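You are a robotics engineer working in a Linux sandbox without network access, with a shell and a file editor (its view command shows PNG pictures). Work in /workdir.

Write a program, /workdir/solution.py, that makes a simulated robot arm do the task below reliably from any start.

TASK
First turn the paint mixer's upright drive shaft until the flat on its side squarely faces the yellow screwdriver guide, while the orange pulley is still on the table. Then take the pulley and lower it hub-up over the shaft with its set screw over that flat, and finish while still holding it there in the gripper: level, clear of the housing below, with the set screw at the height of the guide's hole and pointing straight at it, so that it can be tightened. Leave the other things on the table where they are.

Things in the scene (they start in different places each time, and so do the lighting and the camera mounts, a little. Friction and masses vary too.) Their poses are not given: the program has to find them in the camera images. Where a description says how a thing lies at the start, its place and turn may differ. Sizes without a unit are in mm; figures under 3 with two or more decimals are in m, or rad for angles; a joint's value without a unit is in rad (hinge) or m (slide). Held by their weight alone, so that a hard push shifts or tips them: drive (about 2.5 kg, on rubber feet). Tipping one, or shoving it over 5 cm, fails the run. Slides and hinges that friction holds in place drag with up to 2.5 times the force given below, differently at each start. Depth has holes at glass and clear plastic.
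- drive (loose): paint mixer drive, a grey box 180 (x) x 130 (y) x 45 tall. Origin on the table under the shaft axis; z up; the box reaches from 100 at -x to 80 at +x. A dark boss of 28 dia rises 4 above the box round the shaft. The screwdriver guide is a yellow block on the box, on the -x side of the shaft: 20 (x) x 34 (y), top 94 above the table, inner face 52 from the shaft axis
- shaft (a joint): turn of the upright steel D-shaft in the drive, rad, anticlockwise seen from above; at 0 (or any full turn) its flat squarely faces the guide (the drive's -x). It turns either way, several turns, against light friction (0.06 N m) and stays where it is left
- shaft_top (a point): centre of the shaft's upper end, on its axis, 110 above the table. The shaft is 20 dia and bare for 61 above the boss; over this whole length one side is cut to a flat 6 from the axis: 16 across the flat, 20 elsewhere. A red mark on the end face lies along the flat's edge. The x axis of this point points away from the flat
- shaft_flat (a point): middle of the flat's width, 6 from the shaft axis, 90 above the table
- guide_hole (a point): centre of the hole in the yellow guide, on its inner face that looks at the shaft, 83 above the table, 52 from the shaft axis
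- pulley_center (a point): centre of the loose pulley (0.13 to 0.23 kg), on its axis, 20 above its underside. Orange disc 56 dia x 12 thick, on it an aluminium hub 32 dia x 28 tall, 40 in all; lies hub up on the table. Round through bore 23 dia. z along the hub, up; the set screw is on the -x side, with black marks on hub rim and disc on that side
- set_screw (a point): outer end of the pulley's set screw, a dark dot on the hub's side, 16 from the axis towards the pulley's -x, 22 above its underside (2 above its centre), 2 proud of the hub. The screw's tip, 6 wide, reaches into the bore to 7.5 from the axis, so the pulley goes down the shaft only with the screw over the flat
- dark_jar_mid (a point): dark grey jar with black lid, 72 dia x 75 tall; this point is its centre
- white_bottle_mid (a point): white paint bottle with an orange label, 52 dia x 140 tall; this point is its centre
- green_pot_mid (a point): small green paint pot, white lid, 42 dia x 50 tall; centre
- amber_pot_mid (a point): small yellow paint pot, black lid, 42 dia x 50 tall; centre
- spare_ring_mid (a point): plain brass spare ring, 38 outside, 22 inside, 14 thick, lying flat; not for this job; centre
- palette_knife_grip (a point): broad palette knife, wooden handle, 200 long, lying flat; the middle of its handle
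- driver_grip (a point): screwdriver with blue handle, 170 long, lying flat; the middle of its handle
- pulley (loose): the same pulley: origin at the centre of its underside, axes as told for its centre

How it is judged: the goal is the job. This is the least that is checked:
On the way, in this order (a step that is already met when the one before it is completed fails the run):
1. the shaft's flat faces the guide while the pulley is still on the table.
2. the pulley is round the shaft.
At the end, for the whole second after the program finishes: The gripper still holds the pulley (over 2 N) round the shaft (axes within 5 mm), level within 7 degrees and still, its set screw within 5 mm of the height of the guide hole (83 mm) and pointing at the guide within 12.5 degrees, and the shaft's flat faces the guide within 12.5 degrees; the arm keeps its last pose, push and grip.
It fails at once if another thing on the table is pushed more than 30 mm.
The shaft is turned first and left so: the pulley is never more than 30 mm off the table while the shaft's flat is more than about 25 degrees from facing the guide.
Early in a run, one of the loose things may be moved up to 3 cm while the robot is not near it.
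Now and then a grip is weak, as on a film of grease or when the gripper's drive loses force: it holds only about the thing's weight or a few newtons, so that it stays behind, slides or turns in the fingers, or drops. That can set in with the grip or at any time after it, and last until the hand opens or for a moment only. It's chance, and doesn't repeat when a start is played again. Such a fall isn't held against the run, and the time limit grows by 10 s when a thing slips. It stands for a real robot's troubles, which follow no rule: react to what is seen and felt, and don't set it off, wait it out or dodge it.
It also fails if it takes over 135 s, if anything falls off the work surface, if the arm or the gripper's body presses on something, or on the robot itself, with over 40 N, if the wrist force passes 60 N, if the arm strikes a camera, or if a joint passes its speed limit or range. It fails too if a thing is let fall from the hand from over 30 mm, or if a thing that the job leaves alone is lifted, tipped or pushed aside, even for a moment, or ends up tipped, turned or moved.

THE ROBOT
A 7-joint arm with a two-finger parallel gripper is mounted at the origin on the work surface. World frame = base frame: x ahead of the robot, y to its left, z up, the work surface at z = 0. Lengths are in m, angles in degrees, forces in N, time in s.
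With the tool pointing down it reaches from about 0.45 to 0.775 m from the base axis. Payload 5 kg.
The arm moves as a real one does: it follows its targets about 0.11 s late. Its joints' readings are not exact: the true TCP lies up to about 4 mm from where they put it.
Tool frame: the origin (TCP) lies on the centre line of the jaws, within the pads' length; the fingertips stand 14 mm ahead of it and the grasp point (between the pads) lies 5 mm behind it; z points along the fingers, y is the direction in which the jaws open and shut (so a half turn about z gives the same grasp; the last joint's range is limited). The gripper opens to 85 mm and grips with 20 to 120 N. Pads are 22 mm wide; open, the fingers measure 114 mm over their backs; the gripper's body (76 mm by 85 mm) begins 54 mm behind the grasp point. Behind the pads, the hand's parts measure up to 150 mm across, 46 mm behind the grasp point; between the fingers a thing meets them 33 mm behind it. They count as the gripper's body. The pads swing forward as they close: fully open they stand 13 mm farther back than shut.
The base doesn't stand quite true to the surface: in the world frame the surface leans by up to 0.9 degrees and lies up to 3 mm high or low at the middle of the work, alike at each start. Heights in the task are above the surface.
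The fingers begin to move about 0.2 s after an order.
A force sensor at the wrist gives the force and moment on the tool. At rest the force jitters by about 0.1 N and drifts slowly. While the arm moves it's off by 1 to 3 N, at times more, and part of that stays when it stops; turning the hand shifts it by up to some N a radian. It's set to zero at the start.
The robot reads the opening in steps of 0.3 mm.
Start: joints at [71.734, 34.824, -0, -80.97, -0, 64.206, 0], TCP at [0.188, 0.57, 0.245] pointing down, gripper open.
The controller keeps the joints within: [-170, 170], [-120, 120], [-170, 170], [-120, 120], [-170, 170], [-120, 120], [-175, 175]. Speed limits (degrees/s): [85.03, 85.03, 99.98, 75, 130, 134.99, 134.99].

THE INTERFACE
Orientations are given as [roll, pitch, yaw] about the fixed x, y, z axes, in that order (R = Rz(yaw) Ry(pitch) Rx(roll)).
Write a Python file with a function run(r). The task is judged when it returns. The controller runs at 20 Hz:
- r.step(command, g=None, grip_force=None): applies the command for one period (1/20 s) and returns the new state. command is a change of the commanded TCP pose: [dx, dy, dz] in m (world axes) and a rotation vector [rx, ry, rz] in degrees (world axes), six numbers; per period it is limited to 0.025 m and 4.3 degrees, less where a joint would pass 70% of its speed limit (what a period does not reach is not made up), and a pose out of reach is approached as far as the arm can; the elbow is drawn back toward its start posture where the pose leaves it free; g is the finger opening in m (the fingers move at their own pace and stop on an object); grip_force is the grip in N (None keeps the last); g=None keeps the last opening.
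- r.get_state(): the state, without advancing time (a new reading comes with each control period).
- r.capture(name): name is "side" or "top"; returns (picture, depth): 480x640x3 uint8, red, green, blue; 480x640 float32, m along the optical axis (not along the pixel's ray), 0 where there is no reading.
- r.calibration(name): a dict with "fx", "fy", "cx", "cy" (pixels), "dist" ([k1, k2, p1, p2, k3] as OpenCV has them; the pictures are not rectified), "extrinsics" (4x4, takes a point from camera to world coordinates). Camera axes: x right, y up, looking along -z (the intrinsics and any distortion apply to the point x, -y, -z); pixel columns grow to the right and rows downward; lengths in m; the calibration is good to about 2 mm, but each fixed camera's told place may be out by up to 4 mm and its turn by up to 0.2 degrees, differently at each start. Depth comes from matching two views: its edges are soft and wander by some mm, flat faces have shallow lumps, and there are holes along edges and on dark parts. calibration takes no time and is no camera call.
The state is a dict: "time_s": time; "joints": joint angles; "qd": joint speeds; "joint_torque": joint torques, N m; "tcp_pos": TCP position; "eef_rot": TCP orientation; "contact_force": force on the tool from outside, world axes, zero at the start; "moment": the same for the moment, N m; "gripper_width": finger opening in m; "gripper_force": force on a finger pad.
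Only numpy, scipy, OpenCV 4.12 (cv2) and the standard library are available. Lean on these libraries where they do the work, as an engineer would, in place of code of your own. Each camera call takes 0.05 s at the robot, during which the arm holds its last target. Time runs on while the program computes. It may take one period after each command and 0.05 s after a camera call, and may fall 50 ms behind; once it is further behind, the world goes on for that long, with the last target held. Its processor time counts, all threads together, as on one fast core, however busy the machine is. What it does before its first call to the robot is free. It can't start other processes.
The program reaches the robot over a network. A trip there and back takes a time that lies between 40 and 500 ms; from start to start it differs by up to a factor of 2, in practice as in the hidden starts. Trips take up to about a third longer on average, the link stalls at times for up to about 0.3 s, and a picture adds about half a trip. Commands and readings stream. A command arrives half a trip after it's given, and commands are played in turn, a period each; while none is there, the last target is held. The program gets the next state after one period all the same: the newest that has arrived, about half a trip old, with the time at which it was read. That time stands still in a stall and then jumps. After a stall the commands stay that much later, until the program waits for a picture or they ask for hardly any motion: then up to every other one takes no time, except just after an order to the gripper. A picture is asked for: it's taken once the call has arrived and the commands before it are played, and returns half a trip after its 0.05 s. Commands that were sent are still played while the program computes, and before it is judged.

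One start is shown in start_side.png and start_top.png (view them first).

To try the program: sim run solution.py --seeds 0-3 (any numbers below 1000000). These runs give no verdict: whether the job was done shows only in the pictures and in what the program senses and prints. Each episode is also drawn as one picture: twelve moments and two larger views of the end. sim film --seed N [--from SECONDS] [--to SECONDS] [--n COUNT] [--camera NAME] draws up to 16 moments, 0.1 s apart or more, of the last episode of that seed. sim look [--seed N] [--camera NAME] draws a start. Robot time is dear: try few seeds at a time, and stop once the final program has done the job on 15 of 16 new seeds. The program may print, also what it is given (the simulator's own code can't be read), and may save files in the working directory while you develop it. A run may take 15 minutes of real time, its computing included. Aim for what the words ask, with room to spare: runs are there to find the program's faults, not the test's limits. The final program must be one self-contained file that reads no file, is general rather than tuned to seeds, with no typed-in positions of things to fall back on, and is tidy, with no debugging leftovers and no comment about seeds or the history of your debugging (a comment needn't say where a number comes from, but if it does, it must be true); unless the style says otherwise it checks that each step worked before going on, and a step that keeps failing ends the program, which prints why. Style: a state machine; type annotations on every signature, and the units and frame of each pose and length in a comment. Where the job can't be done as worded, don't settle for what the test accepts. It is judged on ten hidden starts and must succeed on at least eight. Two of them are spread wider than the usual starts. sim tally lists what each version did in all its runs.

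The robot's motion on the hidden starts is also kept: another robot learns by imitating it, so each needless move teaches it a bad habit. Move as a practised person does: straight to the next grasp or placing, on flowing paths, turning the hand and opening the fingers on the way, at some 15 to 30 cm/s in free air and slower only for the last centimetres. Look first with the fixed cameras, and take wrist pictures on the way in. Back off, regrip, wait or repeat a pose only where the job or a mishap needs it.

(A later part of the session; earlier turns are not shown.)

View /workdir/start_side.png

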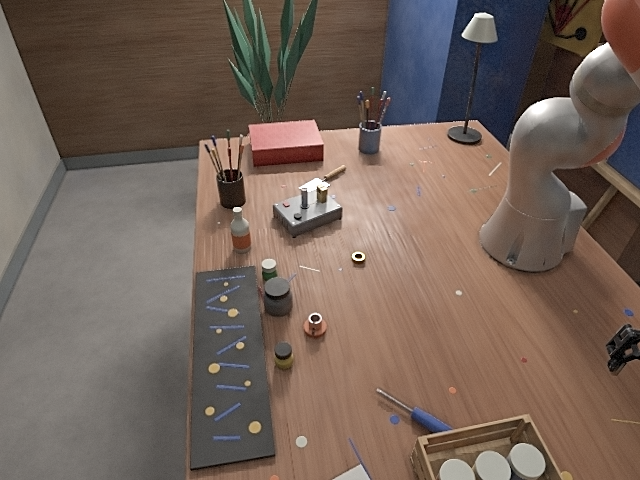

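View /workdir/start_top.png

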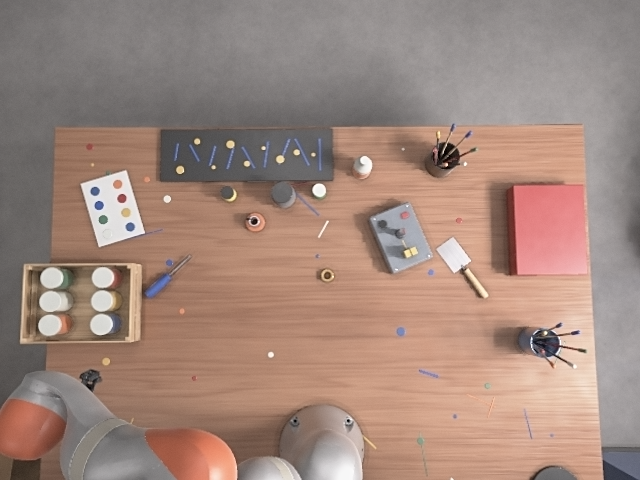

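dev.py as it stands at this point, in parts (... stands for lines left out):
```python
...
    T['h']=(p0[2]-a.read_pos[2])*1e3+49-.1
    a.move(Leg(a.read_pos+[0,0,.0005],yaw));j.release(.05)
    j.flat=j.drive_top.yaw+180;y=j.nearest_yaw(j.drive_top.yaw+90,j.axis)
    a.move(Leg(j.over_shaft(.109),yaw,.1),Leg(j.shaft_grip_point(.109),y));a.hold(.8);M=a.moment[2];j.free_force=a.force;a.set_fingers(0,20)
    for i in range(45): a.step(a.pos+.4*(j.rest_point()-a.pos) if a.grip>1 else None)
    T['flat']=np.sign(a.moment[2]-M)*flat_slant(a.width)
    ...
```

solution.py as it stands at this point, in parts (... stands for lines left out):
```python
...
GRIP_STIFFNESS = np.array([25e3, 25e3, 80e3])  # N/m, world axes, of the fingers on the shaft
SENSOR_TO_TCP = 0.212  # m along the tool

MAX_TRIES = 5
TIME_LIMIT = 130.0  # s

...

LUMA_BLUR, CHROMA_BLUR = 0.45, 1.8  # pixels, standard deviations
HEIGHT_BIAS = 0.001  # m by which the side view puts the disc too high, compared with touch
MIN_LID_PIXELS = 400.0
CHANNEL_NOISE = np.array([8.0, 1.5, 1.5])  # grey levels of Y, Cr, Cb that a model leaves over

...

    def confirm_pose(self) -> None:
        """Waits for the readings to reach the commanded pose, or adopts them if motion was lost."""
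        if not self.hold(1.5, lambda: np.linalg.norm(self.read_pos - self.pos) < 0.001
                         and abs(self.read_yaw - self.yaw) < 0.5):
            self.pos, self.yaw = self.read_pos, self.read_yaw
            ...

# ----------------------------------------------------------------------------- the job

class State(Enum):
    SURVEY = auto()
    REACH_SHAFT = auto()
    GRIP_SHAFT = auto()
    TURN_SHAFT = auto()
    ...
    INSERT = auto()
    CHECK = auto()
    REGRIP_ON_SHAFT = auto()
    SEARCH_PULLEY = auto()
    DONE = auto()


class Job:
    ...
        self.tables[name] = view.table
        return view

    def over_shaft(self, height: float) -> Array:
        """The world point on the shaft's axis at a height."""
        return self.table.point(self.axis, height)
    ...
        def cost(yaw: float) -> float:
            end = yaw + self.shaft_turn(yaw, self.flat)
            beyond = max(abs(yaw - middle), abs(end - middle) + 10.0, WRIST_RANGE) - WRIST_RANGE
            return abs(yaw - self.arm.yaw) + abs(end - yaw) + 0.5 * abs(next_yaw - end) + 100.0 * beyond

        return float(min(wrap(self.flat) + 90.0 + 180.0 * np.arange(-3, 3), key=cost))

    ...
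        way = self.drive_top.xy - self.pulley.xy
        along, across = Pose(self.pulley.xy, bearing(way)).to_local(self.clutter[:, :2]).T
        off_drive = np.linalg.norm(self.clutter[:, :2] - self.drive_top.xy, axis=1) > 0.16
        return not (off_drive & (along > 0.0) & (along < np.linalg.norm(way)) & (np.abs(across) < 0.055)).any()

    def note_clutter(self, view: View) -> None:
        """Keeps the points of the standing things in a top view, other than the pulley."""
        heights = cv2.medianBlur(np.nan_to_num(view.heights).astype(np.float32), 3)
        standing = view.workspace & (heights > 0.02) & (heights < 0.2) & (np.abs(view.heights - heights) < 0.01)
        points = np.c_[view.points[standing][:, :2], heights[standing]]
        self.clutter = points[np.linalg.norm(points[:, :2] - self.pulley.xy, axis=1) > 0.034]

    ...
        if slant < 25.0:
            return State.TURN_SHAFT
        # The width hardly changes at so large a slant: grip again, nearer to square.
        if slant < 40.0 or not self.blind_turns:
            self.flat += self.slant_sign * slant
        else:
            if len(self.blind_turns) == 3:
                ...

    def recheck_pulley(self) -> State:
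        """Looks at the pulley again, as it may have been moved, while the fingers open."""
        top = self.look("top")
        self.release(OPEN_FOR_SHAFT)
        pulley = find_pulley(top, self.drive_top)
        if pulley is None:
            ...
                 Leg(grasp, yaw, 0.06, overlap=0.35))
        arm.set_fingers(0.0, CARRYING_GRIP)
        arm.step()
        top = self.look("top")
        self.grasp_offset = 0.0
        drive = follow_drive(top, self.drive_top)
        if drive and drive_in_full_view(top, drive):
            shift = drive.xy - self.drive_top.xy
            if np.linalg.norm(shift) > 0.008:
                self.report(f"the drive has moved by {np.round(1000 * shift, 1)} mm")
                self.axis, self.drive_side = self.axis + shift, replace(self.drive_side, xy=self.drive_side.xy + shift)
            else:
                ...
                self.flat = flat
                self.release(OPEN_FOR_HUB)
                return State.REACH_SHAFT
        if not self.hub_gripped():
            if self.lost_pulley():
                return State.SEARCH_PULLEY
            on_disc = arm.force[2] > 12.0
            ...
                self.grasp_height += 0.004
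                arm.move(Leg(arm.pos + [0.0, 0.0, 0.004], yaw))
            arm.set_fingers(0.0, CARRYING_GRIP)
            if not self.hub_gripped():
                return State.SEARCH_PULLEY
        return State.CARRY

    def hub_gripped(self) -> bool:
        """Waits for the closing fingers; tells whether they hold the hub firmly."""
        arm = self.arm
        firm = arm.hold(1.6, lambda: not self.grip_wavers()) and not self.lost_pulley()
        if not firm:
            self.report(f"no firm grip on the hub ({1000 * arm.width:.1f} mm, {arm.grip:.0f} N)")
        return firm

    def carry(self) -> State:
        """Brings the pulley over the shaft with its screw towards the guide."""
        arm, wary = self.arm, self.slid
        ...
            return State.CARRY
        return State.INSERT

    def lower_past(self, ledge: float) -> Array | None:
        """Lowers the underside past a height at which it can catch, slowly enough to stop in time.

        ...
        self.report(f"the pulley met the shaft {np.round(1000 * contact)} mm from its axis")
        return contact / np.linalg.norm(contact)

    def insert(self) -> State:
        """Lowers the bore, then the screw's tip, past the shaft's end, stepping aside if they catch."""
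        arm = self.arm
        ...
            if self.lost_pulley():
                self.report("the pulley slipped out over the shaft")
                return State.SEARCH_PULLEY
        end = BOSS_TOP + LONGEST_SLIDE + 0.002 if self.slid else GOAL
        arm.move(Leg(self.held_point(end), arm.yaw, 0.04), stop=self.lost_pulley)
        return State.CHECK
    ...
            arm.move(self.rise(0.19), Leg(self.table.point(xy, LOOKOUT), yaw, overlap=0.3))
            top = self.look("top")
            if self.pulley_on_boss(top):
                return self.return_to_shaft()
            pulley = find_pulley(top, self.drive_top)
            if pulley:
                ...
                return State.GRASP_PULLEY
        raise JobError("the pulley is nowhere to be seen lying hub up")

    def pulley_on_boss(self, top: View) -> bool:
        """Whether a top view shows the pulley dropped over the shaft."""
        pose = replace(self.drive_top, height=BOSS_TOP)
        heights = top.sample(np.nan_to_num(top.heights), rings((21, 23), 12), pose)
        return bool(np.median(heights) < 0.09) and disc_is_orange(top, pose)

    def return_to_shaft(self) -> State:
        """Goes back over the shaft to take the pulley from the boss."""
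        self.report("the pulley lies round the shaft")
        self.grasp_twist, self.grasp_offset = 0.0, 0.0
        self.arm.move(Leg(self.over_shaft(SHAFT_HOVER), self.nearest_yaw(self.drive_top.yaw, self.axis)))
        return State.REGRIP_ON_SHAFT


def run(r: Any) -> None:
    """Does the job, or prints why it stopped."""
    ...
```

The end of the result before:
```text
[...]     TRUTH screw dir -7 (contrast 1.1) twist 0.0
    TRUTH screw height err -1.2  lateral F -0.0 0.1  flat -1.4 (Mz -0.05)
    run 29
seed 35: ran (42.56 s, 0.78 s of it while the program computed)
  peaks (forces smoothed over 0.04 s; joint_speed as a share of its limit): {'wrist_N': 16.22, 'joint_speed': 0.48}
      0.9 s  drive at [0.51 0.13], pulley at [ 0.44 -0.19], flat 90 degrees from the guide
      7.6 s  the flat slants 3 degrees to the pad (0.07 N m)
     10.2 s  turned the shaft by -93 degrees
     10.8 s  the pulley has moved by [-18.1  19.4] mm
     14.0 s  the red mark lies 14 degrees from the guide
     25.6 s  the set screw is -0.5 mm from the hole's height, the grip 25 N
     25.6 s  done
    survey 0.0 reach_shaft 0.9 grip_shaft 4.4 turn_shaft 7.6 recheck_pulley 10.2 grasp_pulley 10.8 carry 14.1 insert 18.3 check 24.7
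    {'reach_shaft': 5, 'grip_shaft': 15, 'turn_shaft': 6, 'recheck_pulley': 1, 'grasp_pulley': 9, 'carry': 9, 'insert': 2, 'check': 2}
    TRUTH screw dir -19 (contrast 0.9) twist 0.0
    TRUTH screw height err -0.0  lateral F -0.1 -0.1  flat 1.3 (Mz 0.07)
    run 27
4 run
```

```bash
cd /workdir; cat > v5.py <<'E'
from solution import *
import pickle
def tile(v,im,pose,drawyaw,h,r=16):
    c=v.camera.project(v.table.point(pose.xy,h+.015))[0].round().astype(int);r=int(.045*v.camera.matrix[0,0]/np.linalg.norm(v.camera.origin-v.table.point(pose.xy,h)))
    I=cv2.resize(im[c[1]-r:c[1]+r,c[0]-r:c[0]+r],(300,300),interpolation=2)
    for a in(-12.5,0,12.5):
        P=v.table.place([prism(np.array([[-30,0],[-37 if a==0 else -33,0]]),12)],Pose(pose.xy,drawyaw+a,h))[0]
        cv2.polylines(I,[((v.camera.project(P)-c+r+.5)*150/r).astype('i4')],False,(0,255,0))
    return I
ims=[]
for k in list(range(27,31)):
    d=pickle.load(open(f'data/run{k}.pkl','rb'))
    for n,tag,im,p,y,J in d['pics']:
        v=View(Camera(d['cal'][n]),*im,J.get('tables',{}).get(n))
        if tag=='recheck_pulley': q=find_pulley(v,J['drive_top']);ims.append(tile(v,im[0],q,q.yaw,0))
        if tag=='check': dr=follow_drive(v,J['drive_side']);ims.append(tile(v,im[0],dr,J['drive_top'].yaw,.061))
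        if tag=='truth': ims.append(tile(v,im[0],J['drive_top'],J['drive_top'].yaw,.049))
for k in list(range(0,12))+list(range(19,25)):
    d=pickle.load(open(f'data/run{k}.pkl','rb'));n,tag,im,p,y,J=[p for p in d['pics'] if p[1]=='check'][-1]
    v=View(Camera(d['cal'][n]),*im,J['tables'][n]);dr=fit_drive(v,J['drive_side'],v.table.place(hand(.032),Pose(J['drive_side'].xy,y,.095)));ims.append(tile(v,im[0],dr,J['drive_top'].yaw,.061))
cv2.imwrite('pics/z.png',np.vstack([np.hstack(ims[i:i+6]) for i in range(0,len(ims),6)])[...,::-1])
E
OPENBLAS_NUM_THREADS=1 python3 v5.py
```

View /workdir/pics/z.png

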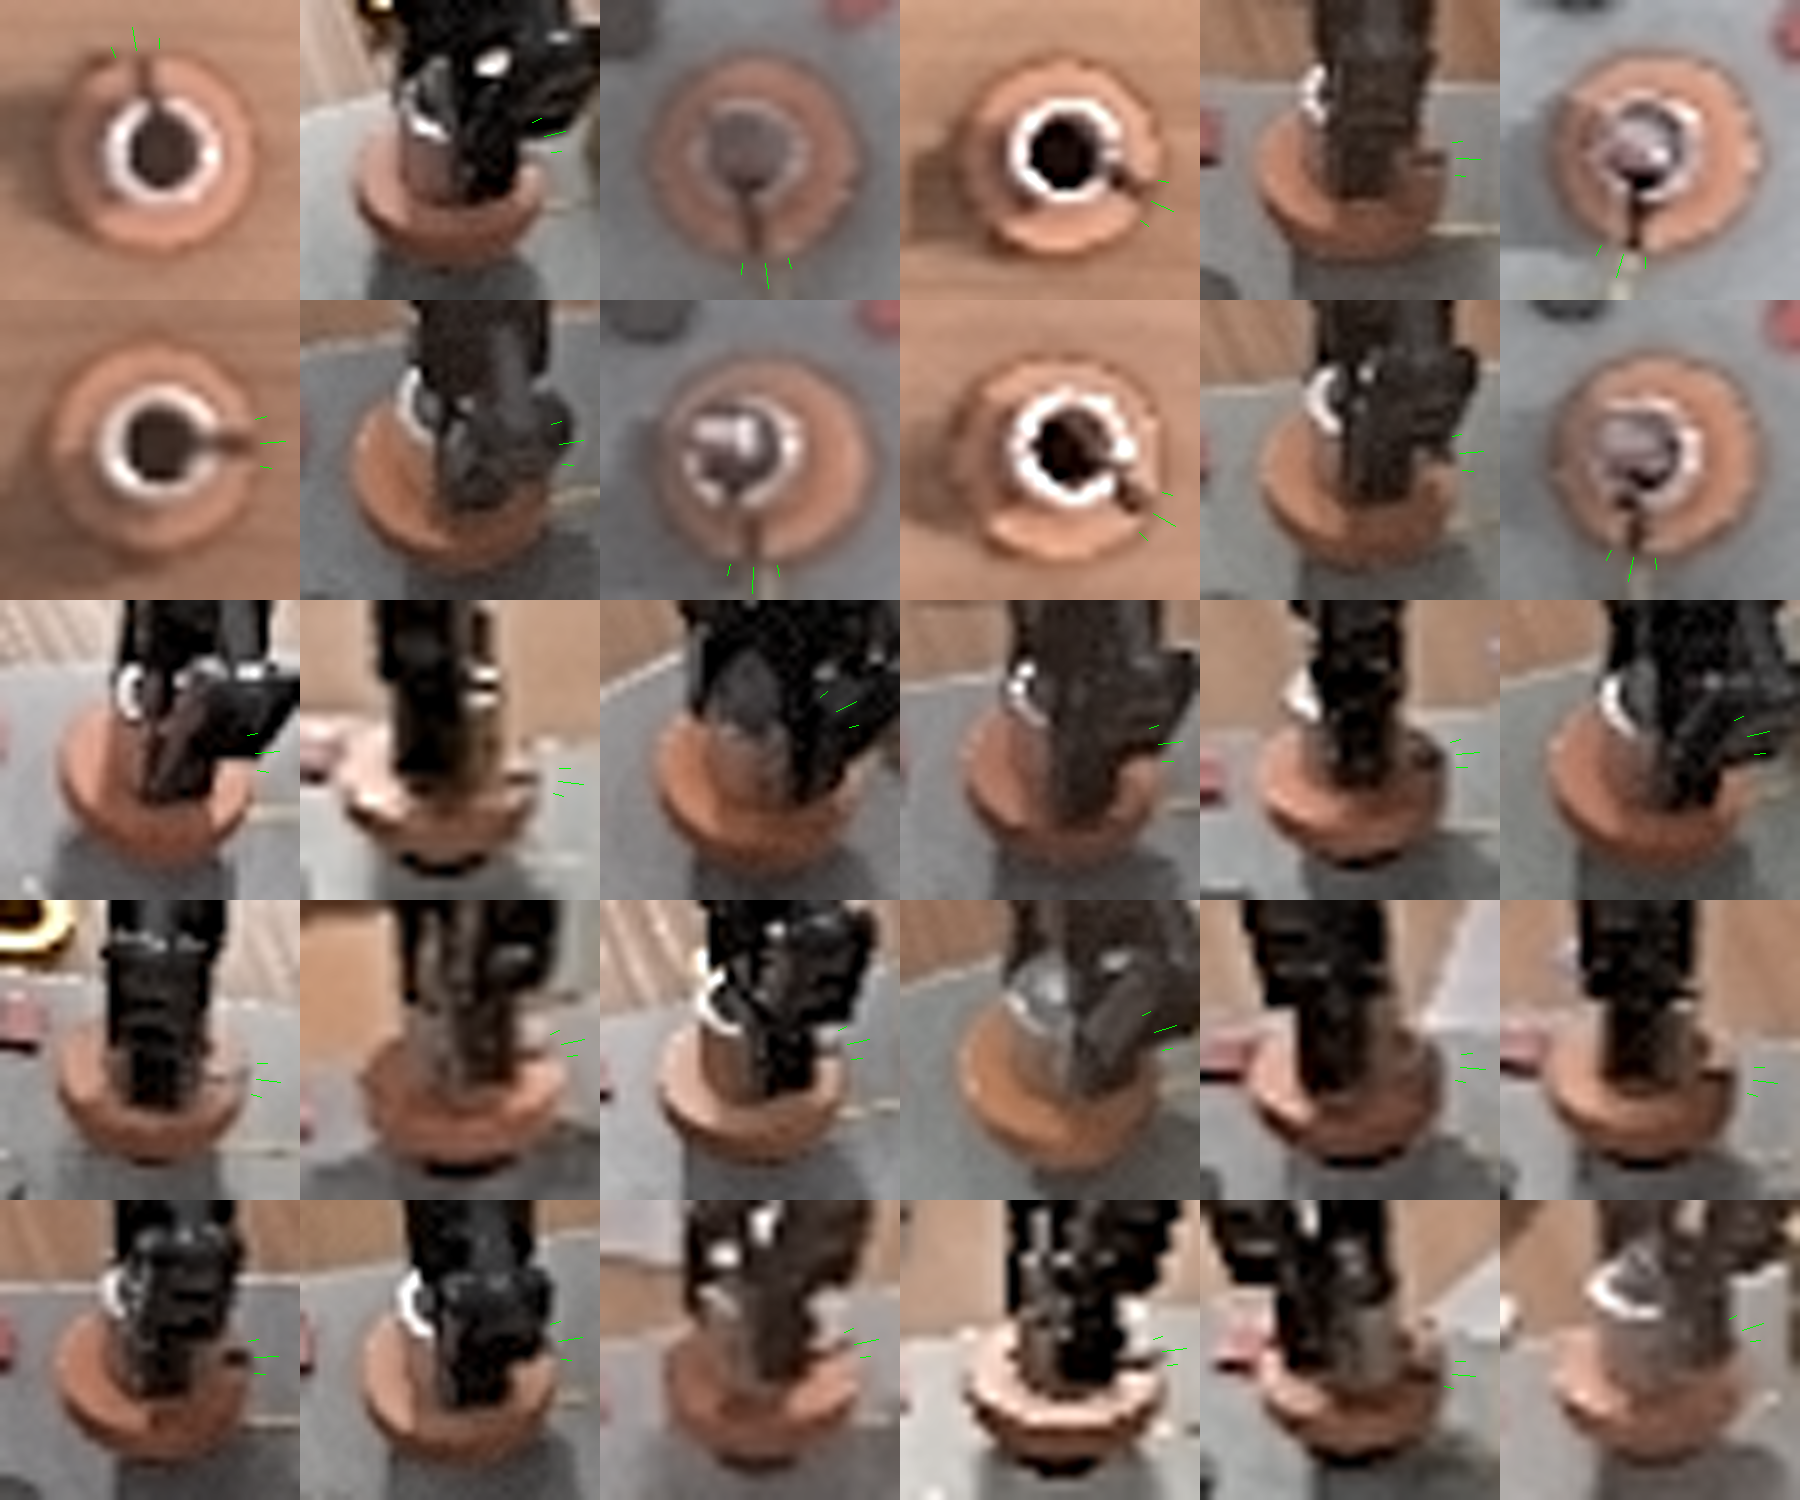

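```bash
cd /workdir; python3 - <<'E'
import re
s=open('solution.py').read()
def rep(a,b):
    global s
    assert s.count(a)==1,(s.count(a),a);s=s.replace(a,b)
def cut(a,b):
    global s
    i=s.index(a);j=s.index(b,i);t=s[i:j];s=s[:i]+s[j:];return t
rep("MAX_TRIES = 5","MAX_TRIES = 6  # entries into any one state")
rep("MIN_LID_PIXELS = 400.0","MIN_LID_PIXELS = 400.0  # for the drive to count as seen")
rep("if not self.hold(1.5, lambda: np.linalg","if not self.hold(2.5, lambda: np.linalg")
rep("        firm = arm.hold(1.6, lambda: not self.grip_wavers()) and not self.lost_pulley()\n",
"""        arm.hold(2.0, lambda: arm.width < HUB_DIAMETER + 0.001)
        firm = arm.hold(0.3, lambda: not self.grip_wavers()) and not self.lost_pulley()
""")
cut('        top = self.look("top")\n        self.grasp_offset = 0.0','        if not self.hub_gripped():\n            if self.lost')
rep('        if not self.hub_gripped():\n            if self.lost','''        self.grasp_offset = 0.0
        if not self.recheck_drive():
            self.release(OPEN_FOR_HUB)
            return State.REACH_SHAFT
        if not self.hub_gripped():
            if self.lost''')
helpers=cut("    def hub_gripped(","    def carry(")+'''    def recheck_drive(self) -> bool:
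        """Updates the drive's place from a top view; tells whether the flat is on the guide's side."""
        top = self.look("top")
        drive = follow_drive(top, self.drive_top)
        if drive is None or not drive_in_full_view(top, drive):
            return True
        shift, self.drive_top = drive.xy - self.drive_top.xy, drive
        if np.linalg.norm(shift) > 0.008:
            self.report(f"the drive has moved by {np.round(1000 * shift, 1)} mm")
            self.axis = self.axis + shift
            self.drive_side = replace(self.drive_side, xy=self.drive_side.xy + shift)
        else:  # a nudge that the fingers felt but the camera had not seen: the grasp is off by as much
            self.grasp_offset = -float(shift @ unit(self.arm.yaw))
        # Touch is the finer gauge, but the width is the same with the flat on either pad.
        flat = flat_direction((top, drive))
        if abs(wrap(flat - self.flat)) < 110.0:
            return True
        self.report("the red mark is on the side away from the guide")
        self.flat += 180.0
        return False

'''+cut("    def lower_past(","    def insert(")+cut("    def pulley_on_boss(","    def return_to_shaft(")
rep("    # States.\n",helpers+"    # States.\n")
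rep("    SEARCH_PULLEY = auto()\n","    SEARCH_PULLEY = auto()\n    RETURN_TO_SHAFT = auto()\n")
rep("                return self.return_to_shaft()",'                self.report("the pulley lies round the shaft")\n                return State.RETURN_TO_SHAFT')
rep('''boss."""
        self.report("the pulley lies round the shaft")
''','''boss."""
''')
cut("    def over_shaft(","    def rise(")
rep("        self.arm.move(Leg(self.over_shaft(SHAFT_HOVER), self.nearest_yaw(self.drive_top.yaw, self.axis)))","        yaw = self.nearest_yaw(self.drive_top.yaw, self.axis)\n        self.arm.move(Leg(self.table.point(self.axis, SHAFT_HOVER), yaw))")
rep("        return not (off_drive & (along > 0.0) & (along < np.linalg.norm(way)) & (np.abs(across) < 0.055)).any()","        on_way = (along > 0.0) & (along < np.linalg.norm(way)) & (np.abs(across) < 0.055)\n        return not (on_way & off_drive).any()")
rep("        standing = view.workspace & (heights > 0.02) & (heights < 0.2) & (np.abs(view.heights - heights) < 0.01)","        standing = view.workspace & (heights > 0.02) & (heights < 0.2)\n        standing &= np.abs(view.heights - heights) < 0.01")
rep('''class State(Enum):
''','''class State(Enum):
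    """The steps in their usual order; those between CHECK and DONE follow only a mishap."""
''')
rep("        if slant < 40.0 or not self.blind_turns:\n","        # Beyond 40 degrees both pads may be on the round side, and the flat has to be sought.\n        if slant < 40.0 or not self.blind_turns:\n")
rep("        end = BOSS_TOP + LONGEST_SLIDE","        # A pulley that may hang lower stays high enough to miss the boss until it has been seen.\n        end = BOSS_TOP + LONGEST_SLIDE")
open('solution.py','w').write(s)
import ast
for n in ast.walk(ast.parse(s)):
    if isinstance(n,ast.FunctionDef):
        assert n.returns is not None and all(a.annotation or a.arg=='self' for a in n.args.args),n.name
for m in re.findall(r'^([A-Z_]+) =',s,re.M):
    if len(re.findall(r'\b'+m+r'\b',s))<2: print('unused',m)
E
sed -i 's/j.over_shaft(.109)/j.table.point(j.axis,.109)/' dev.py; sim run solution.py --seeds 1000-1007 | grep -v -e printed
```

```text
seed 1000: ran (28.33 s, 0.67 s of it while the program computed)
  peaks (forces smoothed over 0.04 s; joint_speed as a share of its limit): {'wrist_N': 9.38, 'joint_speed': 0.47}
      0.8 s  drive at [ 0.558 -0.21 ], pulley at [0.612 0.233], flat 145 degrees from the guide
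      8.4 s  the flat slants 1 degrees to the pad (0.05 N m)
     11.8 s  turned the shaft by -146 degrees
     16.8 s  the drive has moved by [ -2.3 -19.4] mm
     26.8 s  the set screw is +3.0 mm from the hole's height, the grip 25 N
     26.8 s  done
seed 1001: ran (34.98 s, 0.78 s of it while the program computed)
  peaks (forces smoothed over 0.04 s; joint_speed as a share of its limit): {'wrist_N': 7.2, 'joint_speed': 0.46}
      0.9 s  drive at [ 0.535 -0.218], pulley at [0.484 0.252], flat 103 degrees from the guide
      8.4 s  the flat slants -12 degrees to the pad (-0.09 N m)
     10.9 s  turned the shaft by -91 degrees
     11.5 s  the pulley has moved by [  7.3 -15.2] mm
     16.2 s  the grip wavers; the pulley may hang lower now
     17.7 s  the pulley slipped out on the way
     21.0 s  found the pulley at [0.491 0.239], 0 mm up
     33.4 s  the set screw is -0.5 mm from the hole's height, the grip 25 N
     33.4 s  done
seed 1002: ran (25.64 s, 0.67 s of it while the program computed)
  peaks (forces smoothed over 0.04 s; joint_speed as a share of its limit): {'wrist_N': 22.62, 'joint_speed': 0.56}
      0.9 s  drive at [ 0.536 -0.151], pulley at [0.433 0.155], flat 33 degrees from the guide
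      5.2 s  the drive has moved by [-27.4   6.3] mm
      8.6 s  the flat slants 10 degrees to the pad (0.06 N m)
     10.4 s  turned the shaft by -43 degrees
     24.0 s  the set screw is +1.0 mm from the hole's height, the grip 25 N
     24.0 s  done
seed 1003: ran (31.56 s, 0.92 s of it while the program computed)
  peaks (forces smoothed over 0.04 s; joint_speed as a share of its limit): {'wrist_N': 14.5, 'joint_speed': 0.52}
      1.1 s  drive at [ 0.63  -0.338], pulley at [0.514 0.161], flat -126 degrees from the guide
      9.9 s  the flat slants 3 degrees to the pad (0.10 N m)
     13.0 s  turned the shaft by 122 degrees
     13.8 s  the pulley has moved by [17.8 -8.7] mm
     28.4 s  the set screw is -3.0 mm from the hole's height, the grip 25 N
     29.9 s  the set screw is +1.5 mm from the hole's height, the grip 25 N
     29.9 s  done
seed 1004: ran (27.32 s, 0.64 s of it while the program computed)
  peaks (forces smoothed over 0.04 s; joint_speed as a share of its limit): {'wrist_N': 14.46, 'joint_speed': 0.45}
      0.8 s  drive at [ 0.519 -0.199], pulley at [0.55  0.299], flat -86 degrees from the guide
      5.3 s  the drive has moved by [ 14.4 -18.2] mm
      8.8 s  the flat slants -3 degrees to the pad (-0.11 N m)
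     11.3 s  turned the shaft by 89 degrees
     25.8 s  the set screw is +2.0 mm from the hole's height, the grip 25 N
     25.8 s  done
seed 1005: ran (29.78 s, 0.59 s of it while the program computed)
  peaks (forces smoothed over 0.04 s; joint_speed as a share of its limit): {'wrist_N': 24.99, 'joint_speed': 0.51}
      1.2 s  drive at [ 0.605 -0.201], pulley at [0.5   0.109], flat -138 degrees from the guide
      9.4 s  the flat slants 5 degrees to the pad (0.07 N m)
     13.9 s  turned the shaft by -227 degrees
     14.7 s  the pulley has moved by [-13.   11.9] mm
     28.2 s  the set screw is -1.0 mm from the hole's height, the grip 25 N
     28.2 s  done
seed 1006: ran (33.11 s, 0.68 s of it while the program computed)
  peaks (forces smoothed over 0.04 s; joint_speed as a share of its limit): {'wrist_N': 34.35, 'joint_speed': 0.49}
      1.3 s  drive at [0.554 0.177], pulley at [ 0.516 -0.356], flat -143 degrees from the guide
      8.3 s  the flat slants 10 degrees to the pad (0.11 N m)
     12.9 s  turned the shaft by -227 degrees
     13.7 s  the pulley has moved by [-21.8 -20.7] mm
     24.2 s  the pulley met the shaft [10. -0.] mm from its axis
     31.4 s  the set screw is -0.5 mm from the hole's height, the grip 25 N
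     31.4 s  done
seed 1007: ran (31.21 s, 0.77 s of it while the program computed)
  peaks (forces smoothed over 0.04 s; joint_speed as a share of its limit): {'wrist_N': 6.02, 'joint_speed': 0.5}
      1.1 s  drive at [ 0.603 -0.355], pulley at [0.564 0.353], flat -140 degrees from the guide
      9.4 s  the flat slants -15 degrees to the pad (-0.13 N m)
     13.0 s  turned the shaft by 155 degrees
     13.7 s  the pulley has moved by [ 6.4 15.8] mm
     29.6 s  the set screw is +1.0 mm from the hole's height, the grip 25 N
     29.6 s  done
seed 1000 drawn, picture: /workdir/pics/film_78_1000.png
seed 1001 drawn, picture: /workdir/pics/film_78_1001.png
seed 1002 drawn, picture: /workdir/pics/film_78_1002.png
seed 1003 drawn, picture: /workdir/pics/film_78_1003.png
seed 1004 drawn, picture: /workdir/pics/film_78_1004.png
seed 1005 drawn, picture: /workdir/pics/film_78_1005.png
seed 1006 drawn, picture: /workdir/pics/film_78_1006.png
seed 1007 drawn, picture: /workdir/pics/film_78_1007.png
8 run
```

View /workdir/pics/film_78_1001.png

```bash
cd /workdir; python3 - <<'E'
s=open('solution.py').read()
a="            return abs(yaw - self.arm.yaw) + abs(end - yaw) + 0.5 * abs(next_yaw - end) + 100.0 * beyond\n"
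assert a in s
s=s.replace(a,"            in_flight = abs(yaw - self.arm.yaw) + 0.8 * abs(next_yaw - end)\n            return in_flight + 10.0 * abs(end - yaw) + 200.0 * beyond\n")
open('solution.py','w').write(s)
from solution import *
import types
rng=np.random.default_rng(0);T=[];W=[]
for i in range(3000):
    j=Job.__new__(Job);az=rng.uniform(-42,42);j.axis=.6*unit(az);j.drive_top=Pose(j.axis,rng.uniform(-40,40));j.flat=rng.uniform(0,360);j.pulley=Pose(.6*unit(-az),rng.uniform(-180,180));j.arm=types.SimpleNamespace(yaw=71.7)
    y=j.shaft_yaw();t=j.shaft_turn(y,j.flat);T.append(abs(t));W.append(max(abs(y-az),abs(y+t-az)));j.arm.yaw=y;assert j.shaft_yaw()==y
T=np.array(T);print((T>190).mean(),T.max(),np.max(W))
E
sim run solution.py --seeds 2000-2015 > final.txt; grep -v -e printed -e drawn final.txt; sim tally | tail -4
```

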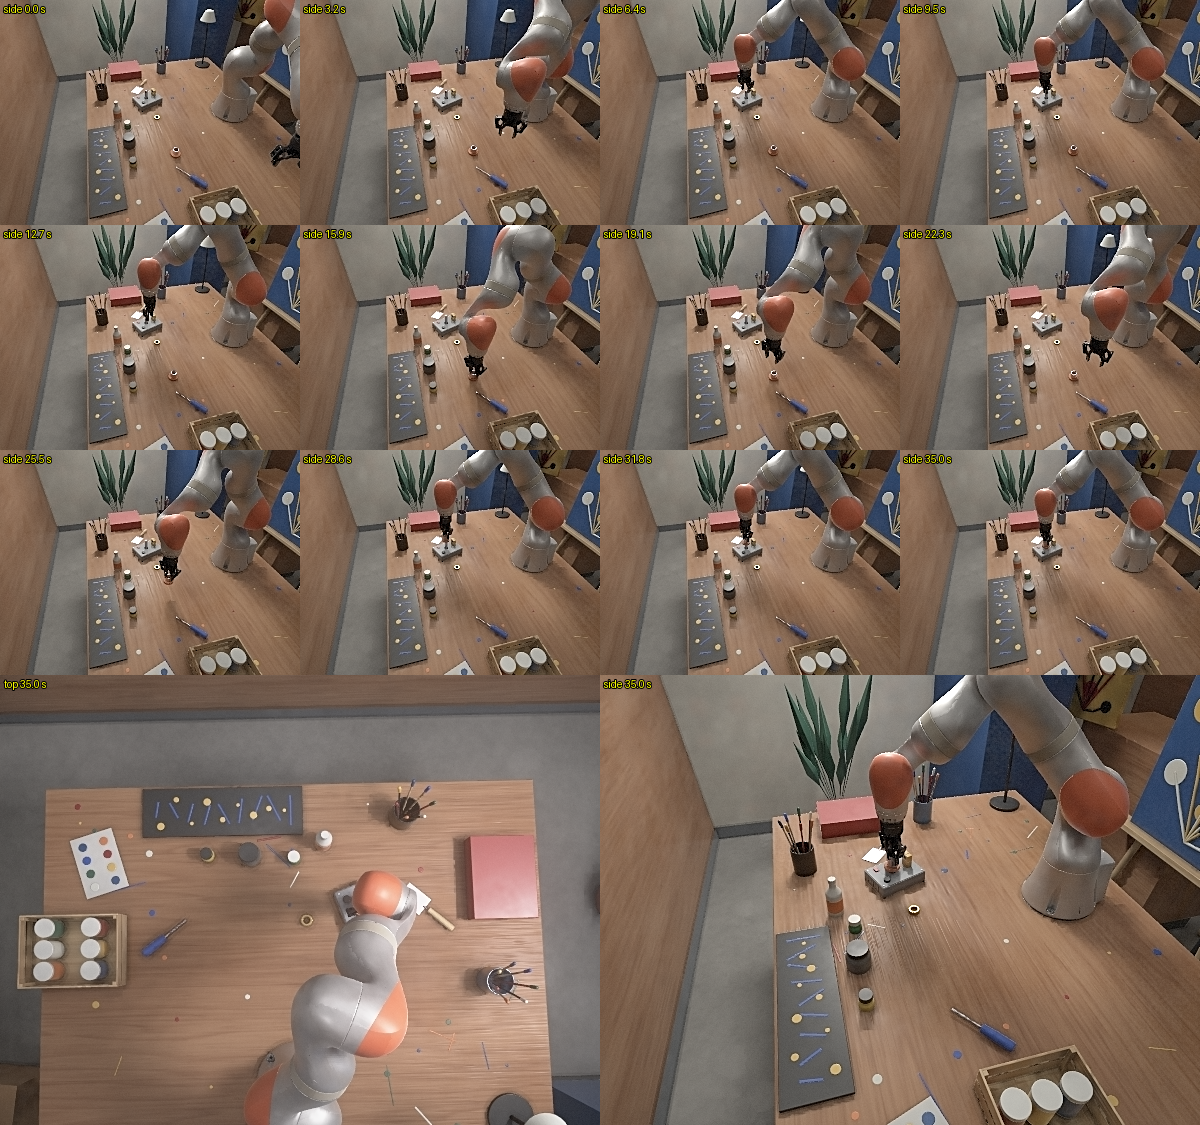

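```text
0.002 193.22876156057208 171.74149142510765
seed 2000: ran (37.68 s, 0.68 s of it while the program computed)
  peaks (forces smoothed over 0.04 s; joint_speed as a share of its limit): {'wrist_N': 28.23, 'joint_speed': 0.52}
      1.3 s  drive at [0.567 0.256], pulley at [ 0.497 -0.297], flat 63 degrees from the guide
      8.3 s  the flat slants -3 degrees to the pad (-0.08 N m)
     10.5 s  turned the shaft by -60 degrees
     11.4 s  the pulley has moved by [18.8 23.1] mm
     16.7 s  the grip wavers; the pulley may hang lower now
     18.6 s  the pulley slipped out on the way
     22.1 s  found the pulley at [ 0.515 -0.272], 0 mm up
     36.0 s  the set screw is +1.0 mm from the hole's height, the grip 25 N
     36.0 s  done
seed 2001: ran (39.32 s, 0.84 s of it while the program computed)
  peaks (forces smoothed over 0.04 s; joint_speed as a share of its limit): {'wrist_N': 25.7, 'joint_speed': 0.48}
      1.0 s  drive at [0.578 0.193], pulley at [ 0.606 -0.22 ], flat -166 degrees from the guide
      4.6 s  the drive has moved by [22.1 19.1] mm
      8.1 s  the flat slants 8 degrees to the pad (0.07 N m)
     11.7 s  turned the shaft by 155 degrees
     18.6 s  the grip wavers; the pulley may hang lower now
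     20.1 s  the pulley slipped out on the way
     23.6 s  found the pulley at [ 0.606 -0.221], 0 mm up
     37.7 s  the set screw is -1.0 mm from the hole's height, the grip 25 N
     37.7 s  done
seed 2002: ran (38.73 s, 0.93 s of it while the program computed)
  peaks (forces smoothed over 0.04 s; joint_speed as a share of its limit): {'wrist_N': 15.45, 'joint_speed': 0.46}
      1.1 s  drive at [0.45  0.274], pulley at [ 0.505 -0.204], flat -138 degrees from the guide
      4.2 s  the drive has moved by [-17.2  11.9] mm
      7.8 s  the flat slants 7 degrees to the pad (0.09 N m)
     10.9 s  turned the shaft by 131 degrees
     16.6 s  the grip wavers; the pulley may hang lower now
     18.2 s  the pulley slipped out on the way
     21.7 s  found the pulley at [ 0.506 -0.201], 0 mm up
     35.8 s  the set screw is -3.5 mm from the hole's height, the grip 25 N
     37.1 s  the set screw is +0.5 mm from the hole's height, the grip 25 N
     37.1 s  done
seed 2003: ran (28.56 s, 0.69 s of it while the program computed)
  peaks (forces smoothed over 0.04 s; joint_speed as a share of its limit): {'wrist_N': 16.28, 'joint_speed': 0.57}
      1.4 s  drive at [0.559 0.19 ], pulley at [ 0.554 -0.124], flat -121 degrees from the guide
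      8.4 s  the flat slants -1 degrees to the pad (-0.05 N m)
     11.5 s  turned the shaft by 122 degrees
     15.7 s  the drive has moved by [-21.1   0.5] mm
     26.9 s  the set screw is -0.5 mm from the hole's height, the grip 25 N
     26.9 s  done
seed 2004: ran (29.99 s, 0.78 s of it while the program computed)
  peaks (forces smoothed over 0.04 s; joint_speed as a share of its limit): {'wrist_N': 18.6, 'joint_speed': 0.49}
      1.2 s  drive at [0.489 0.265], pulley at [ 0.582 -0.341], flat 76 degrees from the guide
      8.1 s  the flat slants -3 degrees to the pad (-0.12 N m)
     10.5 s  turned the shaft by -73 degrees
     11.4 s  the pulley has moved by [18.4 -0.7] mm
     28.3 s  the set screw is -0.5 mm from the hole's height, the grip 25 N
     28.3 s  done
seed 2005: ran (24.96 s, 0.58 s of it while the program computed)
  peaks (forces smoothed over 0.04 s; joint_speed as a share of its limit): {'wrist_N': 11.54, 'joint_speed': 0.54}
      0.9 s  drive at [ 0.569 -0.184], pulley at [0.608 0.203], flat -62 degrees from the guide
      8.3 s  the flat slants -10 degrees to the pad (-0.07 N m)
     10.5 s  turned the shaft by 71 degrees
     11.1 s  the pulley has moved by [-20.5 -19. ] mm
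     23.4 s  the set screw is -0.5 mm from the hole's height, the grip 25 N
     23.4 s  done
seed 2006: ran (30.21 s, 0.66 s of it while the program computed)
  peaks (forces smoothed over 0.04 s; joint_speed as a share of its limit): {'wrist_N': 14.17, 'joint_speed': 0.46}
      1.2 s  drive at [ 0.618 -0.221], pulley at [0.577 0.265], flat -68 degrees from the guide
      6.2 s  the drive has moved by [-16.9   4.4] mm
      9.7 s  the flat slants -5 degrees to the pad (-0.04 N m)
     12.1 s  turned the shaft by 76 degrees
     28.6 s  the set screw is +0.0 mm from the hole's height, the grip 25 N
     28.6 s  done
seed 2007: ran (26.35 s, 0.62 s of it while the program computed)
  peaks (forces smoothed over 0.04 s; joint_speed as a share of its limit): {'wrist_N': 16.36, 'joint_speed': 0.45}
      1.0 s  drive at [0.466 0.113], pulley at [ 0.522 -0.295], flat 103 degrees from the guide
      7.6 s  the flat slants -1 degrees to the pad (-0.00 N m)
     10.2 s  turned the shaft by -102 degrees
     14.5 s  the drive has moved by [ 25.3 -11.8] mm
     24.8 s  the set screw is -0.5 mm from the hole's height, the grip 25 N
     24.8 s  done
seed 2008: ran (26.83 s, 0.63 s of it while the program computed)
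  peaks (forces smoothed over 0.04 s; joint_speed as a share of its limit): {'wrist_N': 18.89, 'joint_speed': 0.55}
      1.0 s  drive at [ 0.528 -0.119], pulley at [0.531 0.171], flat -53 degrees from the guide
      8.5 s  the flat slants -15 degrees to the pad (-0.03 N m)
     10.8 s  turned the shaft by 67 degrees
     11.5 s  the pulley has moved by [-23.   -6.3] mm
     25.2 s  the set screw is +1.5 mm from the hole's height, the grip 25 N
     25.2 s  done
seed 2009: ran (29.52 s, 0.68 s of it while the program computed)
  peaks (forces smoothed over 0.04 s; joint_speed as a share of its limit): {'wrist_N': 13.38, 'joint_speed': 0.45}
      1.2 s  drive at [ 0.499 -0.204], pulley at [0.561 0.097], flat 80 degrees from the guide
      9.1 s  the flat slants -8 degrees to the pad (-0.08 N m)
     11.3 s  turned the shaft by -72 degrees
     12.1 s  the pulley has moved by [  3.  -21.6] mm
     21.7 s  the pulley met the shaft [13.  3.] mm from its axis
     27.9 s  the set screw is -1.5 mm from the hole's height, the grip 25 N
     27.9 s  done
seed 2010: ran (27.23 s, 0.7 s of it while the program computed)
  peaks (forces smoothed over 0.04 s; joint_speed as a share of its limit): {'wrist_N': 12.22, 'joint_speed': 0.47}
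      0.8 s  drive at [ 0.57 -0.14], pulley at [0.611 0.277], flat 114 degrees from the guide
      8.1 s  the flat slants 1 degrees to the pad (0.06 N m)
     11.2 s  turned the shaft by -115 degrees
     11.8 s  the pulley has moved by [-15.6 -11.8] mm
     22.7 s  the pulley met the shaft [-10.  -1.] mm from its axis
     25.7 s  the set screw is +1.0 mm from the hole's height, the grip 25 N
     25.7 s  done
seed 2011: ran (28.65 s, 0.66 s of it while the program computed)
  peaks (forces smoothed over 0.04 s; joint_speed as a share of its limit): {'wrist_N': 11.82, 'joint_speed': 0.55}
      1.2 s  drive at [0.527 0.207], pulley at [ 0.638 -0.149], flat 159 degrees from the guide
      4.6 s  the drive has moved by [ -4.1 -28.5] mm
      8.0 s  the flat slants 10 degrees to the pad (0.03 N m)
     11.7 s  turned the shaft by -169 degrees
     27.0 s  the set screw is +0.0 mm from the hole's height, the grip 25 N
     27.0 s  done
seed 2012: ran (30.7 s, 0.86 s of it while the program computed)
  peaks (forces smoothed over 0.04 s; joint_speed as a share of its limit): {'wrist_N': 30.95, 'joint_speed': 0.58}
      1.1 s  drive at [ 0.492 -0.134], pulley at [0.519 0.269], flat -70 degrees from the guide
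      5.5 s  the drive has moved by [ -8.8 -12.4] mm
      9.1 s  the flat slants -3 degrees to the pad (-0.09 N m)
     11.3 s  turned the shaft by 73 degrees
     21.8 s  the pulley met the shaft [ 8. -6.] mm from its axis
     27.7 s  the set screw is +4.5 mm from the hole's height, the grip 25 N
     29.1 s  the set screw is -1.0 mm from the hole's height, the grip 25 N
     29.1 s  done
seed 2013: ran (25.7 s, 0.72 s of it while the program computed)
  peaks (forces smoothed over 0.04 s; joint_speed as a share of its limit): {'wrist_N': 8.72, 'joint_speed': 0.46}
      0.8 s  drive at [0.481 0.1  ], pulley at [ 0.519 -0.349], flat 154 degrees from the guide
      7.2 s  the flat slants 3 degrees to the pad (0.08 N m)
     10.8 s  turned the shaft by -157 degrees
     14.9 s  the drive has moved by [-20.6   4.5] mm
     24.1 s  the set screw is +1.5 mm from the hole's height, the grip 25 N
     24.1 s  done
seed 2014: ran (28.25 s, 0.68 s of it while the program computed)
  peaks (forces smoothed over 0.04 s; joint_speed as a share of its limit): {'wrist_N': 6.69, 'joint_speed': 0.51}
      1.0 s  drive at [ 0.647 -0.265], pulley at [0.616 0.282], flat -66 degrees from the guide
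      9.0 s  the flat slants -1 degrees to the pad (-0.09 N m)
     11.3 s  turned the shaft by 67 degrees
     12.1 s  the pulley has moved by [-14.  -19.8] mm
     26.7 s  the set screw is +1.0 mm from the hole's height, the grip 25 N
     26.7 s  done
seed 2015: ran (25.47 s, 0.68 s of it while the program computed)
  peaks (forces smoothed over 0.04 s; joint_speed as a share of its limit): {'wrist_N': 16.18, 'joint_speed': 0.53}
      0.8 s  drive at [0.555 0.142], pulley at [ 0.547 -0.109], flat 98 degrees from the guide
      4.2 s  the drive has moved by [ 10.2 -25.9] mm
      7.5 s  the flat slants -1 degrees to the pad (-0.01 N m)
     10.0 s  turned the shaft by -97 degrees
     23.9 s  the set screw is +1.0 mm from the hole's height, the grip 25 N
     23.9 s  done
16 run
version 15, m_mid.py: 1 runs, on seeds 25; peak wrist force 17 N, highest fall 86 mm, largest shift of a thing to be left alone 3 mm
version 16, dev.py: 4 runs, on seeds 32-35; peak wrist force 22 N, highest fall 0 mm, largest shift of a thing to be left alone 0 mm
version 17, solution.py: 8 runs, on seeds 1000-1007; peak wrist force 34 N, highest fall 0 mm, largest shift of a thing to be left alone 0 mm
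version 18, solution.py as it stands: 16 runs, on seeds 2000-2015; peak wrist force 31 N, highest fall 0 mm, largest shift of a thing to be left alone 0 mm
```

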